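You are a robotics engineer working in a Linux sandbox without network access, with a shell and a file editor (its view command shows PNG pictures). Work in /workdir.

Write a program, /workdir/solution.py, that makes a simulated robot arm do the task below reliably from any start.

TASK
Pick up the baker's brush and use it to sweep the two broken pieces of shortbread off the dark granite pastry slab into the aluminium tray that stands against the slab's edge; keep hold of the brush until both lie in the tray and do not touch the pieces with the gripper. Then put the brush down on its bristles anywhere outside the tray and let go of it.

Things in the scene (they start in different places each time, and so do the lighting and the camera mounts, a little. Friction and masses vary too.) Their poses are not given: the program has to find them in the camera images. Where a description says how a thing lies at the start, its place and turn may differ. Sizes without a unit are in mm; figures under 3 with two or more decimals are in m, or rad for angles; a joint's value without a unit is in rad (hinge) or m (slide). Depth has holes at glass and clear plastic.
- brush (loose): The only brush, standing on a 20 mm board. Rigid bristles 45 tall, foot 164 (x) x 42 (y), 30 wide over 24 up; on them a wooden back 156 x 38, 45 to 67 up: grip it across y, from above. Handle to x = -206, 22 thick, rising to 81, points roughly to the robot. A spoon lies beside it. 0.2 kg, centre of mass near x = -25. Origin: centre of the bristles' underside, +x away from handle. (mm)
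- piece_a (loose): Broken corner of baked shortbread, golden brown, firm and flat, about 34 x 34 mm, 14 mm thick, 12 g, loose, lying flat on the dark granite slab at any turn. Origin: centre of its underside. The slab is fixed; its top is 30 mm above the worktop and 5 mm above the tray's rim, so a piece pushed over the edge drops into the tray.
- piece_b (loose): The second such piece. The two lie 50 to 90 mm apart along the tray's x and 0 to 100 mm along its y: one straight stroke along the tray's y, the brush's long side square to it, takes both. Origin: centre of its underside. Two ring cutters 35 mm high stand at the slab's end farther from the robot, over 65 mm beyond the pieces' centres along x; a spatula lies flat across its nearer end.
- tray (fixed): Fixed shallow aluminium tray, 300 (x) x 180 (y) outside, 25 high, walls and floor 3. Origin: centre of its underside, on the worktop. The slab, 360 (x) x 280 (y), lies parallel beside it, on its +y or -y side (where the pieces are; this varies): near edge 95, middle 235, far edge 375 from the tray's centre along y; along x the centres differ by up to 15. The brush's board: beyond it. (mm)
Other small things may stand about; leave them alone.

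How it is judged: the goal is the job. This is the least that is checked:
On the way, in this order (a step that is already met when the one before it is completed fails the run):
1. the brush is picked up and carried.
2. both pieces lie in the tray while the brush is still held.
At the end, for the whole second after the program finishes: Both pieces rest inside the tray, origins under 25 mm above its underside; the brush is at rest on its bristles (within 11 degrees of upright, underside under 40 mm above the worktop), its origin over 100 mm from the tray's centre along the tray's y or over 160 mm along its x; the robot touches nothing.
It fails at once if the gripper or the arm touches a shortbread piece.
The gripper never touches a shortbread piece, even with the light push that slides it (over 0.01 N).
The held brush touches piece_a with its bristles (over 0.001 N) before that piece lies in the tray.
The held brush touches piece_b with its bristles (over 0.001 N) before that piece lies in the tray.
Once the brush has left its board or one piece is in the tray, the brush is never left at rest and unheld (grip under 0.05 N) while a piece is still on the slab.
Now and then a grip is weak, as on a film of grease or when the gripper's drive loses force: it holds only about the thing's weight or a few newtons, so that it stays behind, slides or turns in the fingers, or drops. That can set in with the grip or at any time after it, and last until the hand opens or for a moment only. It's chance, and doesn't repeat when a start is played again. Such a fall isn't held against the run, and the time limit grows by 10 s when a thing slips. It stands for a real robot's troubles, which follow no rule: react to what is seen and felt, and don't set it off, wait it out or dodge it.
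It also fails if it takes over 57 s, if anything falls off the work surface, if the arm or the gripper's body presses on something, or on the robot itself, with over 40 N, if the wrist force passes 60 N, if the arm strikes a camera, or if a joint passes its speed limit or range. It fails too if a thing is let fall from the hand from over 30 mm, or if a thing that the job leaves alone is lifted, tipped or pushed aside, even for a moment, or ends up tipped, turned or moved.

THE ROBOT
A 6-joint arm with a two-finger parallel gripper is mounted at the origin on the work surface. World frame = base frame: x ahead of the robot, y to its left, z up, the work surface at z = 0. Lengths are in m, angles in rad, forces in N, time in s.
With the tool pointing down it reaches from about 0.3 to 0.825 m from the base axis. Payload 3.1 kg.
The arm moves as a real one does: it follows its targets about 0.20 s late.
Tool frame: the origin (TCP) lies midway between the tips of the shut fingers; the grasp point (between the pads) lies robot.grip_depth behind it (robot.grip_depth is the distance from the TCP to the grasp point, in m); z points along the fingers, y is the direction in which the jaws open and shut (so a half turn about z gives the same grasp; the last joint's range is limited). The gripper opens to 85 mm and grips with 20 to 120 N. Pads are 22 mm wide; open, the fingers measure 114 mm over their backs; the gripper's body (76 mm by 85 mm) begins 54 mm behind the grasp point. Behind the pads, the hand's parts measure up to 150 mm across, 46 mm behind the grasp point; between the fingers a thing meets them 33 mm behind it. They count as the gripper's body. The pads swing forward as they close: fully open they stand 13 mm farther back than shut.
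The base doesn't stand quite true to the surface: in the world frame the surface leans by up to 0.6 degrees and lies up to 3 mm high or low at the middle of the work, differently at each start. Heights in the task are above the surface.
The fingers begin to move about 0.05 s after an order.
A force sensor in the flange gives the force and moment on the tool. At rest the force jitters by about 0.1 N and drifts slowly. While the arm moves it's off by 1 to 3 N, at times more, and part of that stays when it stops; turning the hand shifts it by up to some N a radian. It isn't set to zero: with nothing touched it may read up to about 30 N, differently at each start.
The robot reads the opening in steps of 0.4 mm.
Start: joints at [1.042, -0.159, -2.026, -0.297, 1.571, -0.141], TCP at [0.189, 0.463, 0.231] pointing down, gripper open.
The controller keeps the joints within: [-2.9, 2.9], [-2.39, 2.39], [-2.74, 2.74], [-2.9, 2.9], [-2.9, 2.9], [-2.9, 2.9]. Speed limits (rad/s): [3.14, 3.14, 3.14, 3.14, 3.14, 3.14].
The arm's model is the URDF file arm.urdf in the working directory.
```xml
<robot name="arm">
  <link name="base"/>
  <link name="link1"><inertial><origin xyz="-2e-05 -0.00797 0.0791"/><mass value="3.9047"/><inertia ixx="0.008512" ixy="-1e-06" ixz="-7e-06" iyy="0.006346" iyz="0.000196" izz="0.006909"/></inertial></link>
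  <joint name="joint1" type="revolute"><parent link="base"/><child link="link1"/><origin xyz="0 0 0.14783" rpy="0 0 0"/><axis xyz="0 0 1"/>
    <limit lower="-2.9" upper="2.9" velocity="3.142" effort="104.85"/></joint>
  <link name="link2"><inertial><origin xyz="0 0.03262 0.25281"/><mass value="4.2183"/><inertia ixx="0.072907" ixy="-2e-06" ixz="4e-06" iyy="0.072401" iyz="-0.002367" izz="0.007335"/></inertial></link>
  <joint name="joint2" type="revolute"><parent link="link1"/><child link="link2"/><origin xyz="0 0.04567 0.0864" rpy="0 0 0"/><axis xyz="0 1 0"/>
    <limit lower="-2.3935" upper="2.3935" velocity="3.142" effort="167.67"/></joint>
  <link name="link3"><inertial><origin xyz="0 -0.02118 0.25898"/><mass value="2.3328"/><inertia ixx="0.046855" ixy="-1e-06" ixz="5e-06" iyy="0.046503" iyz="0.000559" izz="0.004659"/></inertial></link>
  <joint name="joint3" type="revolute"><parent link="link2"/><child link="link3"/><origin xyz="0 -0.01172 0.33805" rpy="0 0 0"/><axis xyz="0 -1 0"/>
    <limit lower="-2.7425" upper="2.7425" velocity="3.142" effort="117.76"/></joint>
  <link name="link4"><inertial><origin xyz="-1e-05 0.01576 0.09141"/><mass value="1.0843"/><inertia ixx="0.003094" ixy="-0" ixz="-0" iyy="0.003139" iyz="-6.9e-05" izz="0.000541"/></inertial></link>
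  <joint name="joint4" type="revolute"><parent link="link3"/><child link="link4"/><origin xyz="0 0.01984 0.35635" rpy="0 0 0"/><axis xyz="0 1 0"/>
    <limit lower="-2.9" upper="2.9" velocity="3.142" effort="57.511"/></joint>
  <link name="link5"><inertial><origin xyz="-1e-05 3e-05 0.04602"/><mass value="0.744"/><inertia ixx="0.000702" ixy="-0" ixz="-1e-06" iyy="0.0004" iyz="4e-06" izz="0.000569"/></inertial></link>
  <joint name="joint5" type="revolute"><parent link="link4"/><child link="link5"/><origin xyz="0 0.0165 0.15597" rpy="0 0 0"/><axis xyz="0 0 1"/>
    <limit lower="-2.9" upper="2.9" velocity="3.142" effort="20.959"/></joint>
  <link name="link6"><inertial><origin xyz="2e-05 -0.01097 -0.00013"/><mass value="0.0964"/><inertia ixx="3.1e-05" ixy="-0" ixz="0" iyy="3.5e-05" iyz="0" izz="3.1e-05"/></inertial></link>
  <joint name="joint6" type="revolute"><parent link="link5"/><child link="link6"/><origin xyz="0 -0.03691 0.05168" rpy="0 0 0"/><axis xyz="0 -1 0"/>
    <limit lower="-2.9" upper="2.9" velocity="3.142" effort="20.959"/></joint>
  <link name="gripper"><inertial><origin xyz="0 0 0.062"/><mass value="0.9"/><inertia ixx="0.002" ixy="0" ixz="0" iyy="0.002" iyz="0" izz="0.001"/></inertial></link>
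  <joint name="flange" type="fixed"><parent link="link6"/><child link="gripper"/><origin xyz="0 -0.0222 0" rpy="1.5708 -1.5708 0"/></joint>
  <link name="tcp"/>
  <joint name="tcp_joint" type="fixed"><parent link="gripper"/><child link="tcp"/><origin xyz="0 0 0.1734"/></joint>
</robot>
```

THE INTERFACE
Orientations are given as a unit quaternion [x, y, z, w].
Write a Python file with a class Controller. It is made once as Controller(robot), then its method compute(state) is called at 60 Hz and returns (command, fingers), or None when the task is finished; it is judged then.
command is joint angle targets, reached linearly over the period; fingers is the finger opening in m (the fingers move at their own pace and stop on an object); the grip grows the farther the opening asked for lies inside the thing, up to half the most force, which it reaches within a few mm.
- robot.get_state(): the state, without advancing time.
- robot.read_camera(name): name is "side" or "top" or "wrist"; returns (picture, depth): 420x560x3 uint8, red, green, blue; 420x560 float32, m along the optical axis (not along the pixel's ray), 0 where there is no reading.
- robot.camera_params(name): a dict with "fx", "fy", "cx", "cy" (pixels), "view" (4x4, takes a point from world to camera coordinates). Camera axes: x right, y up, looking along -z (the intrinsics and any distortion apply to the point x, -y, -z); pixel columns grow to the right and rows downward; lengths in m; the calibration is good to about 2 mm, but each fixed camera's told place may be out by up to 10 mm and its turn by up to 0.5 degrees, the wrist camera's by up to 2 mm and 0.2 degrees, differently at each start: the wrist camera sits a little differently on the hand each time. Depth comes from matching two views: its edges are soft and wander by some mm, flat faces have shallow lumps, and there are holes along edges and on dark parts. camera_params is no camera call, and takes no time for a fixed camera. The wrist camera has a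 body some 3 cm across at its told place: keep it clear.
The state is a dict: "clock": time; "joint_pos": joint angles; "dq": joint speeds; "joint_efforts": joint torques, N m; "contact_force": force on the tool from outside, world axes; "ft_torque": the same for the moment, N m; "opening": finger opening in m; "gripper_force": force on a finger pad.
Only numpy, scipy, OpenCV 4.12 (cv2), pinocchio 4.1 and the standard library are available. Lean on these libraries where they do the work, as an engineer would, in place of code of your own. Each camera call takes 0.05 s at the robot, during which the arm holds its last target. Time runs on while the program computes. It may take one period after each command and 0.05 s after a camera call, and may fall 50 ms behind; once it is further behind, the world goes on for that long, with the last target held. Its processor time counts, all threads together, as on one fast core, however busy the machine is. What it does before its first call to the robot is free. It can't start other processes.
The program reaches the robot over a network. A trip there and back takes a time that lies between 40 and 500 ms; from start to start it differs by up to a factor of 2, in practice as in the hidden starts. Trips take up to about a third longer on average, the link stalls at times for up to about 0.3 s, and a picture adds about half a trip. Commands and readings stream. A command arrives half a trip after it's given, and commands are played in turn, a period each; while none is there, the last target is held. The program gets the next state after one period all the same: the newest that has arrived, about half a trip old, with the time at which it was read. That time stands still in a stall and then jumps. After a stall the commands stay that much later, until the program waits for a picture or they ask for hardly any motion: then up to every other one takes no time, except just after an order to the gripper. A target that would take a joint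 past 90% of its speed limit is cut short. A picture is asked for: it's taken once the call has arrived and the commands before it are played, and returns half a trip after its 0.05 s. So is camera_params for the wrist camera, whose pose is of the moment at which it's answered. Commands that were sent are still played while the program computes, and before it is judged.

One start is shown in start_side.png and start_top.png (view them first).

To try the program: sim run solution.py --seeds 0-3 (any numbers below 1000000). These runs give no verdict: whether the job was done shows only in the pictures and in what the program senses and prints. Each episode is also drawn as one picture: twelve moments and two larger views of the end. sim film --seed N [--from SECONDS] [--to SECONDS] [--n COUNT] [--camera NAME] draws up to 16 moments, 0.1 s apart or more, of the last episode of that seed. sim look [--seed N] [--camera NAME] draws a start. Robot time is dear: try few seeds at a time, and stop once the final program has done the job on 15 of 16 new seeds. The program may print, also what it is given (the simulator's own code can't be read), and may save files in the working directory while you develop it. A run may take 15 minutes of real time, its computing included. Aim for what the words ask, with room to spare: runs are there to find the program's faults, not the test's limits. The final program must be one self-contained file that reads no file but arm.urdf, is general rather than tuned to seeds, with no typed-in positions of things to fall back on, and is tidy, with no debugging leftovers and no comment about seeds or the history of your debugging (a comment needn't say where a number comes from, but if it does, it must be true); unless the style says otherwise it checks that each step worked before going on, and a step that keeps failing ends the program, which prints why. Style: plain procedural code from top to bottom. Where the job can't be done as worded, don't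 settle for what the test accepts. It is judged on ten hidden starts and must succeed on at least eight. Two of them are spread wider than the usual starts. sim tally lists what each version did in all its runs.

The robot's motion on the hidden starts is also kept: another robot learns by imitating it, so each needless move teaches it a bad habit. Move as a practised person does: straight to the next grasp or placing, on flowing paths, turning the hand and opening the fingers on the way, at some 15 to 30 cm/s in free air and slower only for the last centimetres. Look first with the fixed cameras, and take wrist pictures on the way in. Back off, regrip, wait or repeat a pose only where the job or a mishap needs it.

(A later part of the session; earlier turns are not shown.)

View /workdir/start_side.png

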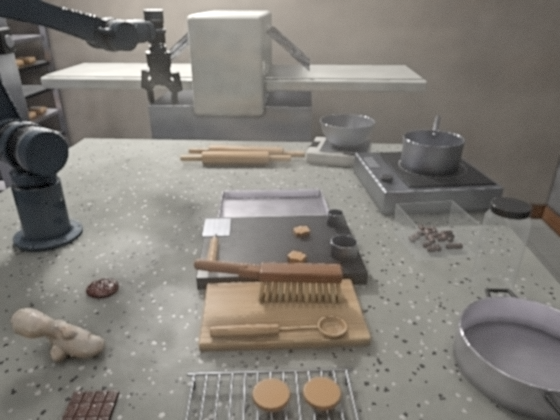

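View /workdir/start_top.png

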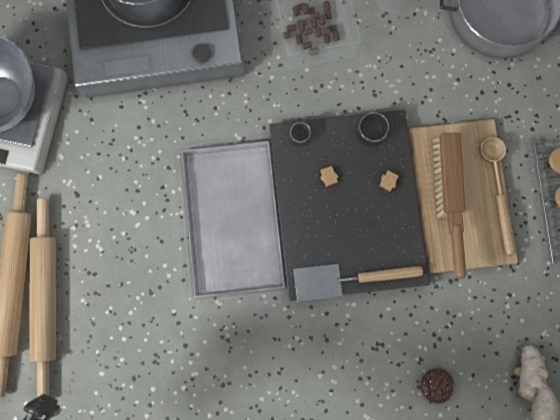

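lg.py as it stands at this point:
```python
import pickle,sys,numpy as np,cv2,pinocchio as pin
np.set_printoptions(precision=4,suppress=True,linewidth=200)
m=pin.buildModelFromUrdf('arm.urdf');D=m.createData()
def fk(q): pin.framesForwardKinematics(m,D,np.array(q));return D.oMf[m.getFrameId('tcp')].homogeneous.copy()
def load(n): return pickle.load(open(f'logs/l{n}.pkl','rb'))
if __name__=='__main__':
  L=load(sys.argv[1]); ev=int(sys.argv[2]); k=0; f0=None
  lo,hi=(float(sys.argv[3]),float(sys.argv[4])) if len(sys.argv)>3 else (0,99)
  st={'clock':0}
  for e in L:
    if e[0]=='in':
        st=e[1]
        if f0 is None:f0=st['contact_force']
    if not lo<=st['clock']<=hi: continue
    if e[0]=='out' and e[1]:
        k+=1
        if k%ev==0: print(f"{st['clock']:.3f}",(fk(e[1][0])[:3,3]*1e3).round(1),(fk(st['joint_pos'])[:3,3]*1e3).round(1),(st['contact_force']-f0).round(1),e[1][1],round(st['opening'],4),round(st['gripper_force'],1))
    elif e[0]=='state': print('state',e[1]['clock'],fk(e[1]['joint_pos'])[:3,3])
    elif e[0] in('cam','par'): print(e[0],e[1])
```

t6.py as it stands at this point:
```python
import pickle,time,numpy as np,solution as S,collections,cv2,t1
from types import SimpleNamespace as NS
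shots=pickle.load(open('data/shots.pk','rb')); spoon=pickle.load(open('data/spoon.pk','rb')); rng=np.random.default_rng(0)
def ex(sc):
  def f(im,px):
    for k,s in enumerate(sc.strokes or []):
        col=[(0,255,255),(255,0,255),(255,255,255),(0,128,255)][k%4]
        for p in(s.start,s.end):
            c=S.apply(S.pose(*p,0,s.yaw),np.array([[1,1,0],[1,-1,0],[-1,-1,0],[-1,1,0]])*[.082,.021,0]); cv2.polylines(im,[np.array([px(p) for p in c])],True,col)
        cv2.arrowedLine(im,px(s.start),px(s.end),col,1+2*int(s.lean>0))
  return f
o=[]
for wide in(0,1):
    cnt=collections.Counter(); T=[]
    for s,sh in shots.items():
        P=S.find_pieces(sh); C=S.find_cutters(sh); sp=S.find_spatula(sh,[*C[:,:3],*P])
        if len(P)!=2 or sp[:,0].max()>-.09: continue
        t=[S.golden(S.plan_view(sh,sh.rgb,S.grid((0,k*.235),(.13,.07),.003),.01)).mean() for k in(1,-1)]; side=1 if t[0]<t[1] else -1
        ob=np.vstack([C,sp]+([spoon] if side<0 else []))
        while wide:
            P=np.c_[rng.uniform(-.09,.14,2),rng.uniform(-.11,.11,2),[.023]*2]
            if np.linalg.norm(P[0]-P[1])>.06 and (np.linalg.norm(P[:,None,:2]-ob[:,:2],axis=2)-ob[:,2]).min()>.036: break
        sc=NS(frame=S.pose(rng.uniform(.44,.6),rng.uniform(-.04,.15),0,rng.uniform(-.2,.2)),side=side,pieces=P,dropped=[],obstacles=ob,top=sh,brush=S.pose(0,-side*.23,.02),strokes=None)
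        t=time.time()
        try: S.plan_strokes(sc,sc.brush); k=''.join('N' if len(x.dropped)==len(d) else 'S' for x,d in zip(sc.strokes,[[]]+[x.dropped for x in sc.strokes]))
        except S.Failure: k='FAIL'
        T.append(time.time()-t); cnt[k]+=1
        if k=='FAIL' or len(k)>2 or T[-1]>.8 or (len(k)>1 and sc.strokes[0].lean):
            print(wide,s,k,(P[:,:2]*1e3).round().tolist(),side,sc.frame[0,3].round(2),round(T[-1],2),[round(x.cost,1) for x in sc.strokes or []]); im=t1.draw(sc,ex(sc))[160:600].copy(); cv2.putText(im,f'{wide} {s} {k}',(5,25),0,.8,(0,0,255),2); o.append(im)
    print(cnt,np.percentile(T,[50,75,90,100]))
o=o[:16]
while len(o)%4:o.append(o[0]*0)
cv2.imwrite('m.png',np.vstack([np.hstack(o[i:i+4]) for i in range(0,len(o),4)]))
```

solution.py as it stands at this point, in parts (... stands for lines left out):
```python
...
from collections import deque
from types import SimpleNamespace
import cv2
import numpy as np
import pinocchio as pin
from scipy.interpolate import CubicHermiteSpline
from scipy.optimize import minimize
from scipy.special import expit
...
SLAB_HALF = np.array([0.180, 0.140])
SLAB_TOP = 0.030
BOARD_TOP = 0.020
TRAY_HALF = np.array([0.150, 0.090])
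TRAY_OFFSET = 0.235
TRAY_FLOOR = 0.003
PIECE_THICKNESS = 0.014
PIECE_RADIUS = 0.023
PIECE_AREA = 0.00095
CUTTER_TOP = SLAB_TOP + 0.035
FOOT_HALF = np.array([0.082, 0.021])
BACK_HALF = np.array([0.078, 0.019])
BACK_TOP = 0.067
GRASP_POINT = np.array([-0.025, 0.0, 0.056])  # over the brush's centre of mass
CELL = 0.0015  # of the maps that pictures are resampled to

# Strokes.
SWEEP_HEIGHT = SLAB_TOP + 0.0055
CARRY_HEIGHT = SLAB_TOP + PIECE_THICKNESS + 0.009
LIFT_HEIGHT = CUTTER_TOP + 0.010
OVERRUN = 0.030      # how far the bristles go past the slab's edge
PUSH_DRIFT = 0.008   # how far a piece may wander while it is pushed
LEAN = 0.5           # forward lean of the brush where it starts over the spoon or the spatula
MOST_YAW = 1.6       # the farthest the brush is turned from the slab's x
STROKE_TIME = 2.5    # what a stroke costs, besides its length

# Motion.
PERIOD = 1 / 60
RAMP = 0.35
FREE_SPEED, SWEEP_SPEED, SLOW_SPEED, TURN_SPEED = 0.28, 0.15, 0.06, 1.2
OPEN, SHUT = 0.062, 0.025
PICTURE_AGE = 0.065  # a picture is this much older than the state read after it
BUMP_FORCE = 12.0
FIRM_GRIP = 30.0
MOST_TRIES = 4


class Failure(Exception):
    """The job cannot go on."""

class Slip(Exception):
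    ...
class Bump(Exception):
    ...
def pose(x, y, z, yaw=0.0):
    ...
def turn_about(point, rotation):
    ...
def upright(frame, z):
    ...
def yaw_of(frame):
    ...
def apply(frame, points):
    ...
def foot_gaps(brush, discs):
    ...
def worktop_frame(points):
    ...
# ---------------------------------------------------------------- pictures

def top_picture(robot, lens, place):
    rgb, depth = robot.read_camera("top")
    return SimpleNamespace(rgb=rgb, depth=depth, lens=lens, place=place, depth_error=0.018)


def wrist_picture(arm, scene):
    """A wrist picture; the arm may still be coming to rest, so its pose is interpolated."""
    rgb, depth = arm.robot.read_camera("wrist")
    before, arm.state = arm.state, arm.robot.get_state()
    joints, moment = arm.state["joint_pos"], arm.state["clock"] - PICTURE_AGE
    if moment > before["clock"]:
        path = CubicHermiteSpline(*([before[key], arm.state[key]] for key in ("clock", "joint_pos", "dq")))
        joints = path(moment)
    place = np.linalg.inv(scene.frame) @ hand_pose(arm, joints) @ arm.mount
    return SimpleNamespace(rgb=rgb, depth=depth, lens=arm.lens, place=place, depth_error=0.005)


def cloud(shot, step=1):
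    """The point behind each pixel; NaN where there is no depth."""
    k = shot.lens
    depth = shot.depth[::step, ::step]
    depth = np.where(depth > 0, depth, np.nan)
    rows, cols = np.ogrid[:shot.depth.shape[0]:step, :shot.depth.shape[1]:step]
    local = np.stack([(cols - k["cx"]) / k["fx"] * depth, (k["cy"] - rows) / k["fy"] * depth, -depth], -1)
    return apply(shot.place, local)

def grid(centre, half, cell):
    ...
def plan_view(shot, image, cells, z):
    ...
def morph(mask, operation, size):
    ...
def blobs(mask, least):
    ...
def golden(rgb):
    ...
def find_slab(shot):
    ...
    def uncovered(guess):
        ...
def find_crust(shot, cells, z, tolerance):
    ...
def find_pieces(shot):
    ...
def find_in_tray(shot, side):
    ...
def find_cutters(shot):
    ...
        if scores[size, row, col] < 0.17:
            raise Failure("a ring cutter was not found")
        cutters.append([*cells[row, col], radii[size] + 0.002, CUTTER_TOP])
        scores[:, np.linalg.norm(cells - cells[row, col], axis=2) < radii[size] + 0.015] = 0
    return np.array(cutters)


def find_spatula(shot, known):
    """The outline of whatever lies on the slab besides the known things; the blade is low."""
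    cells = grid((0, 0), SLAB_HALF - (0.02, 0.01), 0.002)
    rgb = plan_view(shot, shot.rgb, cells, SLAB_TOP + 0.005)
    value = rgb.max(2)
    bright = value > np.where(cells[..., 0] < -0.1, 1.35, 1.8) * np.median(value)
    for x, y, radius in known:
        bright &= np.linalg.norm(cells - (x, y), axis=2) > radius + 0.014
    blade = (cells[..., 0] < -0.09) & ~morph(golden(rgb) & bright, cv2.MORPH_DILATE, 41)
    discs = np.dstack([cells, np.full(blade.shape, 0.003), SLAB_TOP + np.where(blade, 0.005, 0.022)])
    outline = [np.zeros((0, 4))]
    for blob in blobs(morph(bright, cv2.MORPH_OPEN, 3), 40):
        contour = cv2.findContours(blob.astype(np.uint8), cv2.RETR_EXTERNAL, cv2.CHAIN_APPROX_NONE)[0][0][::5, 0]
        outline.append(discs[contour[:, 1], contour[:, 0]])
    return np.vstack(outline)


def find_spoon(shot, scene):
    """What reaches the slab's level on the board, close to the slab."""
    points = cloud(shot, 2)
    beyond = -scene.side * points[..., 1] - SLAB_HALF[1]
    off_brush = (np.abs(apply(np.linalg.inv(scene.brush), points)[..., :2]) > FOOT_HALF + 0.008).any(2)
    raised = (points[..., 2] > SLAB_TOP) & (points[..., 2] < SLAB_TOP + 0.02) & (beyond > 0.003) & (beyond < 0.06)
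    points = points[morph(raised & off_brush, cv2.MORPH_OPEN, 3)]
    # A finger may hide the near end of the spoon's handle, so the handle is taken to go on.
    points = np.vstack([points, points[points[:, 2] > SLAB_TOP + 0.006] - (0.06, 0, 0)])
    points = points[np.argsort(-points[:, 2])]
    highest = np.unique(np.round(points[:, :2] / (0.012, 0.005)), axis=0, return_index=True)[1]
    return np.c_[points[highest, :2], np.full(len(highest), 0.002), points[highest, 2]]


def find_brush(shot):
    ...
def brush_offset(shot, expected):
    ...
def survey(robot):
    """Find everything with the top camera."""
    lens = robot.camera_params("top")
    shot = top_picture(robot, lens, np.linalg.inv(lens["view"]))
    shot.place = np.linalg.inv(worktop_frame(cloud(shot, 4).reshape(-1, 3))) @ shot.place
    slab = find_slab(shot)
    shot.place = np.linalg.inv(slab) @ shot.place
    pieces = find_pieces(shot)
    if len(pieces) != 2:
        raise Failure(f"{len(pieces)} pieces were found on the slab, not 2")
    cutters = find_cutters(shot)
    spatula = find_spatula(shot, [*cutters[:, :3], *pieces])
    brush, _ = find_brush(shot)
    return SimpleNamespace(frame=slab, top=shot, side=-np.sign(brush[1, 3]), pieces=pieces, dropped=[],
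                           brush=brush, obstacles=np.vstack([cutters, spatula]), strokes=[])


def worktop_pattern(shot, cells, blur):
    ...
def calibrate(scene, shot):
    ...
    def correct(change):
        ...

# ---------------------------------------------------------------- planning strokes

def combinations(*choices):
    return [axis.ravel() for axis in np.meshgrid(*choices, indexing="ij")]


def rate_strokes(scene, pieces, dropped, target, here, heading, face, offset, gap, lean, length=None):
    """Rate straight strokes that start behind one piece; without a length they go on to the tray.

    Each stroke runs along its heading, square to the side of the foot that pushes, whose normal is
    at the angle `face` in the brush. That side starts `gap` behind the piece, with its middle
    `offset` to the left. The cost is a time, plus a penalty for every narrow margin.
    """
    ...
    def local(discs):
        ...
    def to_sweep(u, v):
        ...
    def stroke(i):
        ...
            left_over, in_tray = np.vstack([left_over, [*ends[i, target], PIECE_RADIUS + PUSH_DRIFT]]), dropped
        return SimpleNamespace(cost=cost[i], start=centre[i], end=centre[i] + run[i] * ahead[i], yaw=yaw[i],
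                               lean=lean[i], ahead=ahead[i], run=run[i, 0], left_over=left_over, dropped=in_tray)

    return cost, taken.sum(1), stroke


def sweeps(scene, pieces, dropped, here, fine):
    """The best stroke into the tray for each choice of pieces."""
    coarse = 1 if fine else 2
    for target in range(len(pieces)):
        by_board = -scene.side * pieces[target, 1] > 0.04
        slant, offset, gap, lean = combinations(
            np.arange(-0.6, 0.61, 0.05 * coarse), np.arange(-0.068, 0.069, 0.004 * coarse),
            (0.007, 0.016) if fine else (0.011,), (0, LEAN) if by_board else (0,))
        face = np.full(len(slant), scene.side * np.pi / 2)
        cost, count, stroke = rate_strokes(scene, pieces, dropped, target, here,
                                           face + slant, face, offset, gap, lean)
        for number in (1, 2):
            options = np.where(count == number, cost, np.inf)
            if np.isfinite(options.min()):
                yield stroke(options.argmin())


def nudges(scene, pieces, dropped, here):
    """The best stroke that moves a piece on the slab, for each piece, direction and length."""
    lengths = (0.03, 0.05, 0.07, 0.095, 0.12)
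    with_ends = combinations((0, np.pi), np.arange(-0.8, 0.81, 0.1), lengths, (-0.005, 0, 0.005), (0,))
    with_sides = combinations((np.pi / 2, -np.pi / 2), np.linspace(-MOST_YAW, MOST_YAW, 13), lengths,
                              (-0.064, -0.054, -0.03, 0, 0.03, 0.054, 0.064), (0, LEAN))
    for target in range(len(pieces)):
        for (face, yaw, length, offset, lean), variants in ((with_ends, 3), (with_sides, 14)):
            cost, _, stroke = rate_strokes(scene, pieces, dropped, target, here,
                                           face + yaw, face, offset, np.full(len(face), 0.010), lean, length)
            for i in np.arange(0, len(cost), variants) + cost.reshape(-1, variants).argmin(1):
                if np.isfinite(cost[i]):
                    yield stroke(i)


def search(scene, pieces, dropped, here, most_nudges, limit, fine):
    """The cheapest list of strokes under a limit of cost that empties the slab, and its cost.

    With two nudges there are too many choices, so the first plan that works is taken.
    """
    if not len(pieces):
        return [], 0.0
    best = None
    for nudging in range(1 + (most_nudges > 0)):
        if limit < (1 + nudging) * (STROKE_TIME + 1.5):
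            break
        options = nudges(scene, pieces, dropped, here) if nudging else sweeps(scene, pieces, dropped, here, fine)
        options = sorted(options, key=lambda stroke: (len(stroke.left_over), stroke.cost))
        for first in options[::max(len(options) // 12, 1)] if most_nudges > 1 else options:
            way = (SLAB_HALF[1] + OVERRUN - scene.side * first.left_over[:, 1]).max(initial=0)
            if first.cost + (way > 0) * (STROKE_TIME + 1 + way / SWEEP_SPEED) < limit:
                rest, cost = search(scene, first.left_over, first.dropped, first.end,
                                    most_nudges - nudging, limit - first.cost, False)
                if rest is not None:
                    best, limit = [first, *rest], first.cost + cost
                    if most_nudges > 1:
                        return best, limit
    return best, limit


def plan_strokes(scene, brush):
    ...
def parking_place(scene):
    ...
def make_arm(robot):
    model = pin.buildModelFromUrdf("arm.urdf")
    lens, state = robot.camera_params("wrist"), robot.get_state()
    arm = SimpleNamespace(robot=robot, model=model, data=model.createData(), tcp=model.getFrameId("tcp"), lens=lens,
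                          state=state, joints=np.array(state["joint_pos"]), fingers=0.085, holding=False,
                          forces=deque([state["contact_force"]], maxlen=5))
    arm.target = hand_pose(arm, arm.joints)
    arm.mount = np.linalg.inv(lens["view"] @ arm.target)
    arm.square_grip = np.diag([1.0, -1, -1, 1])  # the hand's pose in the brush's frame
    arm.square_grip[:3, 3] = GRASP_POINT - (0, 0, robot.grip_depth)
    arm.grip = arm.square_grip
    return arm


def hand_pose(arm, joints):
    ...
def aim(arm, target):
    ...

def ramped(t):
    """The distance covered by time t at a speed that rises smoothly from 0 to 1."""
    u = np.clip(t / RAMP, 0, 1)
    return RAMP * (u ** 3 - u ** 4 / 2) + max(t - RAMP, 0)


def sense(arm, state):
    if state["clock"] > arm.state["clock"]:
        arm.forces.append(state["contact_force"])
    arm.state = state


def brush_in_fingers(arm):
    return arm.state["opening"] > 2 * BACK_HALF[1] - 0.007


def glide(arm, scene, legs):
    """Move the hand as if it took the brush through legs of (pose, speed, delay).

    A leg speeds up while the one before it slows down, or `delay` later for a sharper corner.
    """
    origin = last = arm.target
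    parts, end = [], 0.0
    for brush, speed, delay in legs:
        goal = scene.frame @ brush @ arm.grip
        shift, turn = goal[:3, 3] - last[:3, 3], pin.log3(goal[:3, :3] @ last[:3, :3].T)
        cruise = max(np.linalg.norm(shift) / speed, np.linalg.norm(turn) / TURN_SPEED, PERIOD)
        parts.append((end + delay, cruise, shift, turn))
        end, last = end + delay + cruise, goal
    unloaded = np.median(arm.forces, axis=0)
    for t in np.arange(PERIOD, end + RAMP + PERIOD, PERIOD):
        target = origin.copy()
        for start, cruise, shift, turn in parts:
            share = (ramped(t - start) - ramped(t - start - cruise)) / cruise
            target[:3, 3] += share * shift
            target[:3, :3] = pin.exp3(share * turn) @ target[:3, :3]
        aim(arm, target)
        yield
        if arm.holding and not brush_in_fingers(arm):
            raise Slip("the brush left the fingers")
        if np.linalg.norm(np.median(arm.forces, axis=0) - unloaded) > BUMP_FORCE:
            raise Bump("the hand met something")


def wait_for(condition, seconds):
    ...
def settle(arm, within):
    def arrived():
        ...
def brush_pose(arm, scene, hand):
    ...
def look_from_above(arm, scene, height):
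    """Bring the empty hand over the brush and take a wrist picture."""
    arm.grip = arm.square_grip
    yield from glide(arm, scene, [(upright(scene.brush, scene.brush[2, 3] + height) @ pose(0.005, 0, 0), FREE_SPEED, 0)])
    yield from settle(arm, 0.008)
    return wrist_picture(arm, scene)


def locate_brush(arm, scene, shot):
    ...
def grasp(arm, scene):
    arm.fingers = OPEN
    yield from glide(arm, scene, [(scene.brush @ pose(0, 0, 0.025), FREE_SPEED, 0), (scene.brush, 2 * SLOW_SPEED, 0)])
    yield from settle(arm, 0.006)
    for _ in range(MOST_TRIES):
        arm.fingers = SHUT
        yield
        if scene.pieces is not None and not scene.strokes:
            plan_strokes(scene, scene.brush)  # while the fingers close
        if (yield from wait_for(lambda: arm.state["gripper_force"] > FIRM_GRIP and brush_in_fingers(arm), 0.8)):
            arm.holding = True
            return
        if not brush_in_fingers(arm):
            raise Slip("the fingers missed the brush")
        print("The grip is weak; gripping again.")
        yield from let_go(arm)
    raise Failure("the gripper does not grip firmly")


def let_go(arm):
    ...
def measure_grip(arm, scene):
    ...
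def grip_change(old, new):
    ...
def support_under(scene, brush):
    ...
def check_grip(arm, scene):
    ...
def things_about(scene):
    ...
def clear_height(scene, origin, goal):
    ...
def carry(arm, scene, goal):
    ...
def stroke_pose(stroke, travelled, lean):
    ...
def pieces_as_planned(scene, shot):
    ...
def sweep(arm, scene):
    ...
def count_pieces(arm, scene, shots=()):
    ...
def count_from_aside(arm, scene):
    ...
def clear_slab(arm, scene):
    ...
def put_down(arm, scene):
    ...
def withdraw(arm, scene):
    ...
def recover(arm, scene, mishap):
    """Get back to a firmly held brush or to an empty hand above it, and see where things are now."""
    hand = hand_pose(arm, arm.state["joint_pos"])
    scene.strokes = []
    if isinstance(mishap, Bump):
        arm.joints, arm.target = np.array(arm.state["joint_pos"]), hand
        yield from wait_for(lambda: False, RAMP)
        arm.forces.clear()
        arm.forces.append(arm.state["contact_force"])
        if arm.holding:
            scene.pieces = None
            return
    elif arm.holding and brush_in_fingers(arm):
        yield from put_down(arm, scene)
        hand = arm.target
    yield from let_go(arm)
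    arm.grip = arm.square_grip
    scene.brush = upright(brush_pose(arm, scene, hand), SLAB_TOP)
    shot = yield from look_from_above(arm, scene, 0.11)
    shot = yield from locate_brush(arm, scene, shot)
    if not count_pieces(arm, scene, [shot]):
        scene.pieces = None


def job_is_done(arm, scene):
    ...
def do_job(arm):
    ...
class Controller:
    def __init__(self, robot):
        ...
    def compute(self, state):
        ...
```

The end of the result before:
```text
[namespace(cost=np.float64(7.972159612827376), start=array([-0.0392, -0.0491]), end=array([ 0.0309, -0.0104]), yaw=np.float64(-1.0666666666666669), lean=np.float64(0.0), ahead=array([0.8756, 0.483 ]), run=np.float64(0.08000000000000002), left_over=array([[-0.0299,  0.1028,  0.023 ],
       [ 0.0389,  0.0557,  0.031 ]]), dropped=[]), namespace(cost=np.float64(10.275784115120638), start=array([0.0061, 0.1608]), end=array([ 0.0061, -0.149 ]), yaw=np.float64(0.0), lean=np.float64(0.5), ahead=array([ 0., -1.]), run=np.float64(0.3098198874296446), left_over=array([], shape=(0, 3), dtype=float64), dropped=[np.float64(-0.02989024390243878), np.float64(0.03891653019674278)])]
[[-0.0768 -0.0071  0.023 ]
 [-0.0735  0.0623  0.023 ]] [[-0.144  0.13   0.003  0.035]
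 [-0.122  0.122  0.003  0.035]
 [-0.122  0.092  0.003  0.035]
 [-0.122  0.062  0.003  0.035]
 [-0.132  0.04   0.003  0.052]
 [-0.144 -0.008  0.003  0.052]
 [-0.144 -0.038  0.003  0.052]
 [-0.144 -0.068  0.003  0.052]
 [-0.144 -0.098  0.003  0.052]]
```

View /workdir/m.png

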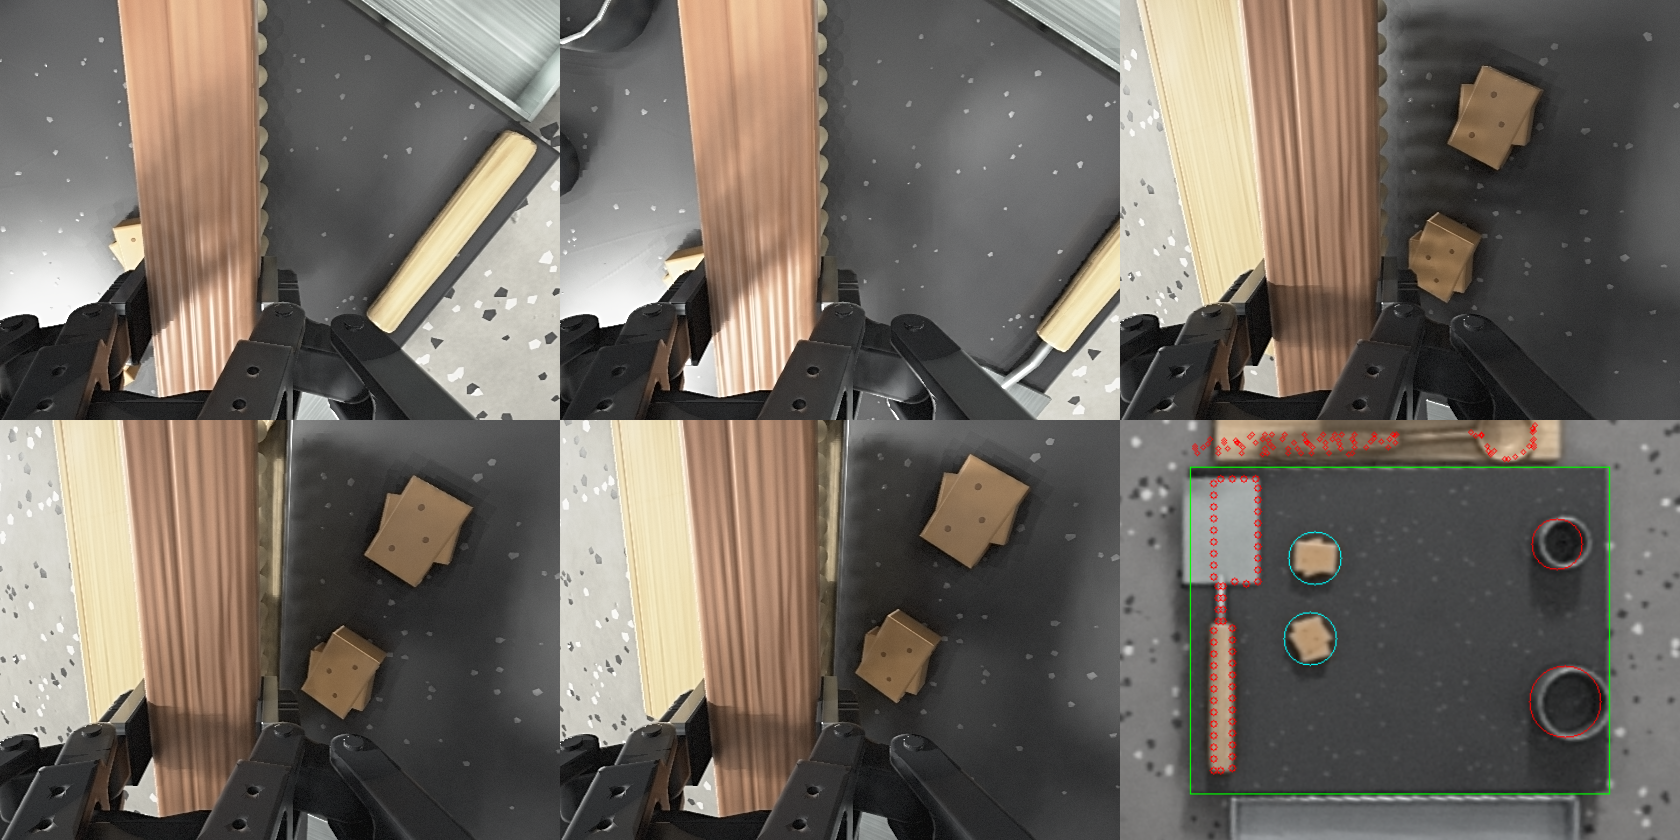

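```bash
cd /workdir; python3 - <<'E'
s=open('solution.py').read()
def rep(a,b):
    global s
    assert s.count(a)==1,a
    s=s.replace(a,b)
def sect(a,b,new):
    global s
    i=s.index(a); j=s.index(b,i); s=s[:i]+new+s[j:]
rep("PUSH_DRIFT = 0.008 ","PUSH_DRIFT = 0.010 ")
sect('def wrist_picture','def cloud','''def wrist_picture(arm, scene):
    """A wrist picture; the arm may still be coming to rest, so its pose is interpolated."""
    for _ in range(2):
        rgb, depth = arm.robot.read_camera("wrist")
        before = arm.state
        sense(arm, arm.robot.get_state())
        if PICTURE_AGE < arm.state["clock"] - before["clock"] < STALL_TIME:
            break
    joints, moment = arm.state["joint_pos"], arm.state["clock"] - PICTURE_AGE
    if moment > before["clock"]:
        joints = CubicHermiteSpline(*([before[key], arm.state[key]] for key in ("clock", "joint_pos", "dq")))(moment)
    place = np.linalg.inv(scene.frame) @ hand_pose(arm, joints) @ arm.mount
    return SimpleNamespace(rgb=rgb, depth=depth, lens=arm.lens, place=place, depth_error=0.005)


''')
rep("BUMP_FORCE = 12.0\n","STALL_TIME = 0.28    # if a picture takes longer, it is not known when it was taken\nBUMP_FORCE = 12.0\n")
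sect('def find_spatula','def find_spoon','''def outline(mask, every):
    """The rows and columns of every so many cells around the parts of a mask."""
    contours = cv2.findContours(mask.astype(np.uint8), cv2.RETR_LIST, cv2.CHAIN_APPROX_NONE)[0]
    cols, rows = np.vstack([np.zeros((0, 2), int), *(contour[::every, 0] for contour in contours)]).T
    return rows, cols


def find_spatula(shot, known):
    """The outline of whatever lies on the slab besides the known things; the blade is low."""
    cells = grid((0, 0), SLAB_HALF - (0.02, 0.01), 0.002)
    near_end = cells[..., 0] < -0.1
    rgb = plan_view(shot, shot.rgb, cells, SLAB_TOP + 0.005)
    bright = rgb.max(2) > np.where(near_end, 1.35, 1.8) * np.median(rgb.max(2))
    for x, y, radius in known:
        bright &= np.linalg.norm(cells - (x, y), axis=2) > radius + 0.014
    bright = sum(blobs(morph(bright, cv2.MORPH_OPEN, 3), 40), np.zeros(bright.shape)) > 0
    handle = cv2.dilate((bright & golden(rgb)).astype(np.uint8), np.ones((51, 5), np.uint8)) > 0
    tops = SLAB_TOP + np.where(near_end & ~handle, 0.005, 0.017)
    discs = np.dstack([cells, np.full(tops.shape, 0.003), tops])[outline(bright, 5)]
    return discs[discs[:, 0] > cells[0, 0, 0]]


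def find_surroundings(shot):
    """The outline of what stands around the slab, board and tray; a wide hole in the depth is a clear thing."""
    cells = grid((0, 0), (0.42, 0.42), 0.005)
    points = cloud(shot).reshape(-1, 3)
    points = points[(np.abs(points[:, :2]) < 0.42).all(1) & (points[:, 2] > 0.02) & (points[:, 2] < 0.2)]
    taken = plan_view(shot, morph(shot.depth == 0, cv2.MORPH_OPEN, 5).astype(np.float32), cells, SLAB_TOP) > 0.5
    taken[tuple(np.round((points[:, 1::-1] + 0.42) / 0.005).astype(int).T)] = True
    x, y = np.moveaxis(cells, -1, 0)
    taken &= (x > SLAB_HALF[0] + 0.025) | (np.abs(y) > 0.35)
    around = cells[outline(morph(morph(taken, cv2.MORPH_CLOSE, 5), cv2.MORPH_OPEN, 3), 4)]
    around = around[(np.abs(around) < 0.415).all(1) & (around[:, 0] > -0.2)]
    return np.c_[around, np.tile((0.018, 0.2), (len(around), 1))]


''')
rep("obstacles=np.vstack([cutters, spatula])","obstacles=np.vstack([cutters, spatula, find_surroundings(shot)])")
rep("/ (0.012, 0.005))","/ (0.015, 0.005))")
sect('def rate_strokes','def sweeps','''def obstacle_slack(obstacles, pieces, strokes):
    """The room that the brush, and the pieces it pushes, leave to the obstacles."""
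    start, ahead, left, width, depth, run, lean, u, v, taken = strokes
    along, across = (axis @ obstacles[:, :2].T - (axis * start).sum(1, keepdims=True) for axis in (ahead, left))
    _, _, size, top = obstacles.T
    # A leaning hand reaches ahead of the bristles, but these may then start over something low.
    beside = distance_to_box(along, across, -2 * depth, run + 0.06 * lean, width) - size - 0.005
    over = ((SWEEP_HEIGHT - top) * np.cos(lean) - along * np.sin(lean)) * (top < CARRY_HEIGHT) - 0.003
    slack = [np.maximum(beside, over).min(1)]
    for i, radius in enumerate(pieces[:, 2]):
        room = distance_to_box(along, across - v[:, [i]], u[:, [i]], run + PIECE_RADIUS, 0) - size - radius - 0.002
        slack.append(np.where(taken[:, [i]] & (along > u[:, [i]]), room / 2, 1).min(1))
    return np.array(slack)


def rate_strokes(scene, pieces, dropped, target, here, yaw, face, offset, gap, lean, length=None):
    """Rate straight strokes that start behind one piece; without a length they go on to the tray.

    Each stroke runs square to the side of the foot that pushes, whose normal is at the angle `face`
    in the brush. That side starts `gap` behind the piece, with its middle `offset` to the left. The
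    cost is a time, plus a penalty for every narrow margin. Returns the costs, how many pieces each
    stroke takes, and a function that describes a stroke.
    """
    ahead = np.c_[np.cos(yaw + face), np.sin(yaw + face)]
    left = np.c_[-ahead[:, 1], ahead[:, 0]]
    width, depth = np.where(np.abs(np.sin(face))[:, None] > 0.5, FOOT_HALF, FOOT_HALF[::-1]).T[..., None]
    radius = pieces[:, 2]
    start = pieces[target, :2] - (radius[target] + gap + 0.006 * lean)[:, None] * ahead + offset[:, None] * left
    u, v = (axis @ pieces[:, :2].T - (axis * start).sum(1, keepdims=True) for axis in (ahead, left))
    taken = (np.abs(v) < width) & (u > 0)
    if length is None:
        to_go = SLAB_HALF[1] + OVERRUN - scene.side * (start[:, 1:] + v * left[:, 1:])
        run = (taken * to_go / (scene.side * ahead[:, 1:])).max(1, keepdims=True)
    else:
        run = u[:, [target]] - radius[target] + length[:, None]
        taken &= np.arange(len(pieces)) == target
    ends = start[:, None] + (run + 0.018)[..., None] * ahead[:, None] + v[..., None] * left[:, None]

    # A piece is either well on the bristles or well missed, and neither pushes the other.
    on_bristles = np.minimum((width - np.abs(v) - radius + PIECE_RADIUS - 0.015) / 2, u - radius - 0.002)
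    slack = [np.where(taken, on_bristles, distance_to_box(u, v, -2 * depth, run, width) - radius - 0.004).min(1)]
    if len(pieces) == 2:
        apart = v[:, 0] - v[:, 1]
        passing = distance_to_box(u[:, 1 - target], apart, u[:, target], run[:, 0] + PIECE_RADIUS, 0)
        slack.append((np.where(taken.all(1), np.abs(apart), passing) - radius.sum()) / 1.5)
    # Pieces end between the tray's ends and not on one another, or else on the slab.
    slack.append(np.where(taken, 0.108 - np.abs(ends[..., 0]), 1).min(1))
    if length is None:
        slack += [np.abs(ends[:, target, 0] - x) - 2 * PIECE_RADIUS for x in dropped]
    else:
        slack.append(0.115 - np.abs(ends[:, target, 1]))
    # The hand stays within reach.
    centre = start - depth * ahead
    hand = centre + GRASP_POINT[0] * np.c_[np.cos(yaw), np.sin(yaw)]
    for point in (hand, hand + run * ahead):
        reach = np.linalg.norm(point @ scene.frame[:2, :2].T + scene.frame[:2, 3], axis=1)
        slack.append(np.minimum(0.815 - reach, reach - 0.30))

    cost = (STROKE_TIME + np.linalg.norm(centre - here, axis=1) / FREE_SPEED + run[:, 0] / SWEEP_SPEED
            + 1.5 * np.abs(yaw) + 3 * lean + (1 - scene.side * ahead[:, 1]) / 2 + penalty(np.array(slack)))
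    fit = np.isfinite(cost)
    strokes = [part[fit] for part in (start, ahead, left, width, depth, run, lean[:, None], u, v, taken)]
    cost[fit] += penalty(obstacle_slack(scene.obstacles, pieces, strokes))

    def describe(i):
        left_over, in_tray = pieces[~taken[i]], [*dropped, *ends[i, taken[i], 0]]
        if length is not None:
            left_over, in_tray = np.vstack([left_over, [*ends[i, target], PIECE_RADIUS + PUSH_DRIFT]]), dropped
        return SimpleNamespace(cost=cost[i], start=centre[i], end=centre[i] + run[i] * ahead[i], yaw=yaw[i],
                               lean=lean[i], ahead=ahead[i], run=run[i, 0], left_over=left_over, dropped=in_tray)

    return cost, taken.sum(1), describe


''')
rep('''def obstacle_slack''','''def distance_to_box(u, v, first, last, half_width):
    """The distance of points (u, v) from a box along the u axis."""
    return np.sqrt(np.maximum(np.maximum(first - u, u - last), 0) ** 2 + np.maximum(np.abs(v) - half_width, 0) ** 2)


def penalty(slack):
    return np.where(slack < 0, np.inf, 5 * np.exp(-np.abs(slack) / 0.004)).sum(0)


def obstacle_slack''')
sect('def sweeps','def search','''def sweeps(scene, pieces, dropped, here, fine):
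    """The best stroke into the tray for each choice of pieces."""
    coarse = 1 if fine else 2
    for target in range(len(pieces)):
        by_board = -scene.side * pieces[target, 1] > 0.04
        choices = combinations(np.arange(-0.6, 0.61, 0.05 * coarse), (scene.side * np.pi / 2,),
                               np.arange(-0.064, 0.065, 0.004 * coarse), (0.007, 0.016) if fine else (0.010,),
                               (0, LEAN) if by_board else (0,))
        cost, count, describe = rate_strokes(scene, pieces, dropped, target, here, *choices)
        for number in (1, 2):
            options = np.where(count == number, cost, np.inf)
            if np.isfinite(options.min()):
                yield describe(options.argmin())


def nudges(scene, pieces, dropped, here):
    """The best stroke that moves a piece on the slab, for each piece, direction and length."""
    with_ends = (np.arange(-0.8, 0.81, 0.1), (0, np.pi), (-0.004, 0, 0.004), (0.010,), (0,))
    with_sides = (np.linspace(-MOST_YAW, MOST_YAW, 13), (np.pi / 2, -np.pi / 2),
                  (-0.064, -0.055, -0.04, 0, 0.04, 0.055, 0.064), (0.006, 0.012), (0, LEAN))
    for target in range(len(pieces)):
        for choices in (with_ends, with_sides):
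            length, *rest = combinations((0.03, 0.05, 0.07, 0.095, 0.12), *choices)
            cost, _, describe = rate_strokes(scene, pieces, dropped, target, here, *rest, length)
            variants = np.prod([len(choice) for choice in choices[2:]])
            for i in np.arange(0, len(cost), variants) + cost.reshape(-1, variants).argmin(1):
                if np.isfinite(cost[i]):
                    yield describe(i)


''')
rep("MOST_YAW = 1.6       #","MOST_YAW = np.pi / 2  #")
# force baseline and bump retreat
rep('''forces=deque([state["contact_force"]], maxlen=5))''','''forces=deque(maxlen=5), force_zero=np.array(state["contact_force"]), load=np.zeros(3))''')
sect('def sense','def brush_in_fingers','''def sense(arm, state):
    """Take in a state. The load is the force without its spikes and its slowly drifting zero."""
    if state["clock"] > arm.state["clock"]:
        arm.forces.append(state["contact_force"])
        arm.load = np.median(arm.forces, axis=0) - arm.force_zero
        if np.linalg.norm(arm.load) < BUMP_FORCE:
            arm.force_zero += arm.load * PERIOD / 1.5
    arm.state = state


''')
rep("    unloaded = np.median(arm.forces, axis=0)\n","")
rep("if np.linalg.norm(np.median(arm.forces, axis=0) - unloaded) > BUMP_FORCE:","if guarded and np.linalg.norm(arm.load) > BUMP_FORCE:")
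rep("def glide(arm, scene, legs):","def glide(arm, scene, legs, guarded=True):")
rep('''        yield from wait_for(lambda: False, RAMP)
        arm.forces.clear()
        arm.forces.append(arm.state["contact_force"])
''','''        away = pose(*(0.02 * arm.load / np.linalg.norm(arm.load) + (0, 0, 0.005))) @ hand
        yield from glide(arm, scene, [(brush_pose(arm, scene, away), FREE_SPEED, 0)], guarded=False)
        yield from settle(arm, 0.003)
''')
rep("yield from settle(arm, 0.008)","yield from settle(arm, 0.006)")
open('solution.py','w').write(s)
E
cat > t7.py <<'E'
# re-plan logged starts offline
from lg import *; import solution as S,t1,time
from types import SimpleNamespace as NS
exec(open('t6.py').read().split('o=[]')[0].split('rng(0)')[1])
o=[]
for n in sys.argv[1:]:
    L=load(n); old=NS(**L[-1][1]); tp=[e[2] for e in L if e[0]=='par' and e[1]=='top'][0]; ti=[e[2] for e in L if e[0]=='cam' and e[1]=='top'][0]
    t=time.time(); sc=S.survey(t1.R({'top':(*ti,tp)})); t0=time.time()-t; sc.obstacles=np.vstack([sc.obstacles,old.obstacles[old.obstacles[:,2]==.002]])
    t=time.time()
    try: S.plan_strokes(sc,sc.brush)
    except S.Failure: print('fail')
    print(n,round(t0,2),len(sc.obstacles),round(time.time()-t,2),[(round(x.cost,1),x.lean) for x in sc.strokes or []])
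    cells=S.grid((.08,0),(.34,.42),.001); im=S.plan_view(sc.top,sc.top.rgb,cells,.035)[...,::-1].copy(); px=lambda p:(int(p[0]*1e3+260),int(p[1]*1e3+420))
    for q in sc.obstacles: cv2.circle(im,px(q),int(q[2]*1e3),(0,0,255) if q[3]>.04 else (0,255,0))
    ex(sc)(im,px); o.append(cv2.resize(im[::-1],None,fx=.7,fy=.7,interpolation=cv2.INTER_AREA))
while len(o)%4:o.append(o[0]*0)
cv2.imwrite('m2.png',np.vstack([np.hstack(o[i:i+4]) for i in range(0,len(o),4)]))
E
export OMP_NUM_THREADS=1; python3 t7.py 3 4 5 6 7 8 9 10; sed -i "s/ or (len(k)>1 and sc.strokes\[0\].lean)//" t6.py; python3 t6.py
```

View /workdir/m2.png

```text
3 0.18 77 0.01 [(np.float64(5.4), np.float64(0.0))]
4 0.15 138 0.21 [(np.float64(7.3), np.int64(0)), (np.float64(5.5), np.int64(0))]
5 0.15 89 0.16 [(np.float64(5.9), np.float64(0.0)), (np.float64(6.4), np.int64(0))]
6 0.15 72 0.13 [(np.float64(5.4), np.int64(0)), (np.float64(8.8), np.float64(0.0))]
7 0.15 90 0.01 [(np.float64(5.9), np.float64(0.0))]
8 0.16 179 0.1 [(np.float64(11.9), np.float64(0.5)), (np.float64(7.0), np.float64(0.0))]
9 0.18 144 0.18 [(np.float64(7.6), np.float64(0.0)), (np.float64(10.2), np.float64(0.5))]
fail
10 0.17 168 5.25 []
0 151 SNS [[33.0, -60.0], [111.0, 2.0]] 1 0.6 0.24 [np.float64(5.1), np.float64(7.6), np.float64(5.2)]
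0 156 SNNS [[-54.0, -18.0], [146.0, 105.0]] -1 0.58 0.61 [np.float64(5.2), np.float64(11.5), np.float64(8.8), np.float64(10.8)]
Counter({'S': 106, 'NS': 27, 'SS': 8, 'SNS': 1, 'SNNS': 1}) [0.0135 0.0639 0.1341 0.6076]
Counter({'S': 97, 'NS': 41, 'SS': 5}) [0.0253 0.0677 0.1373 0.2825]
```

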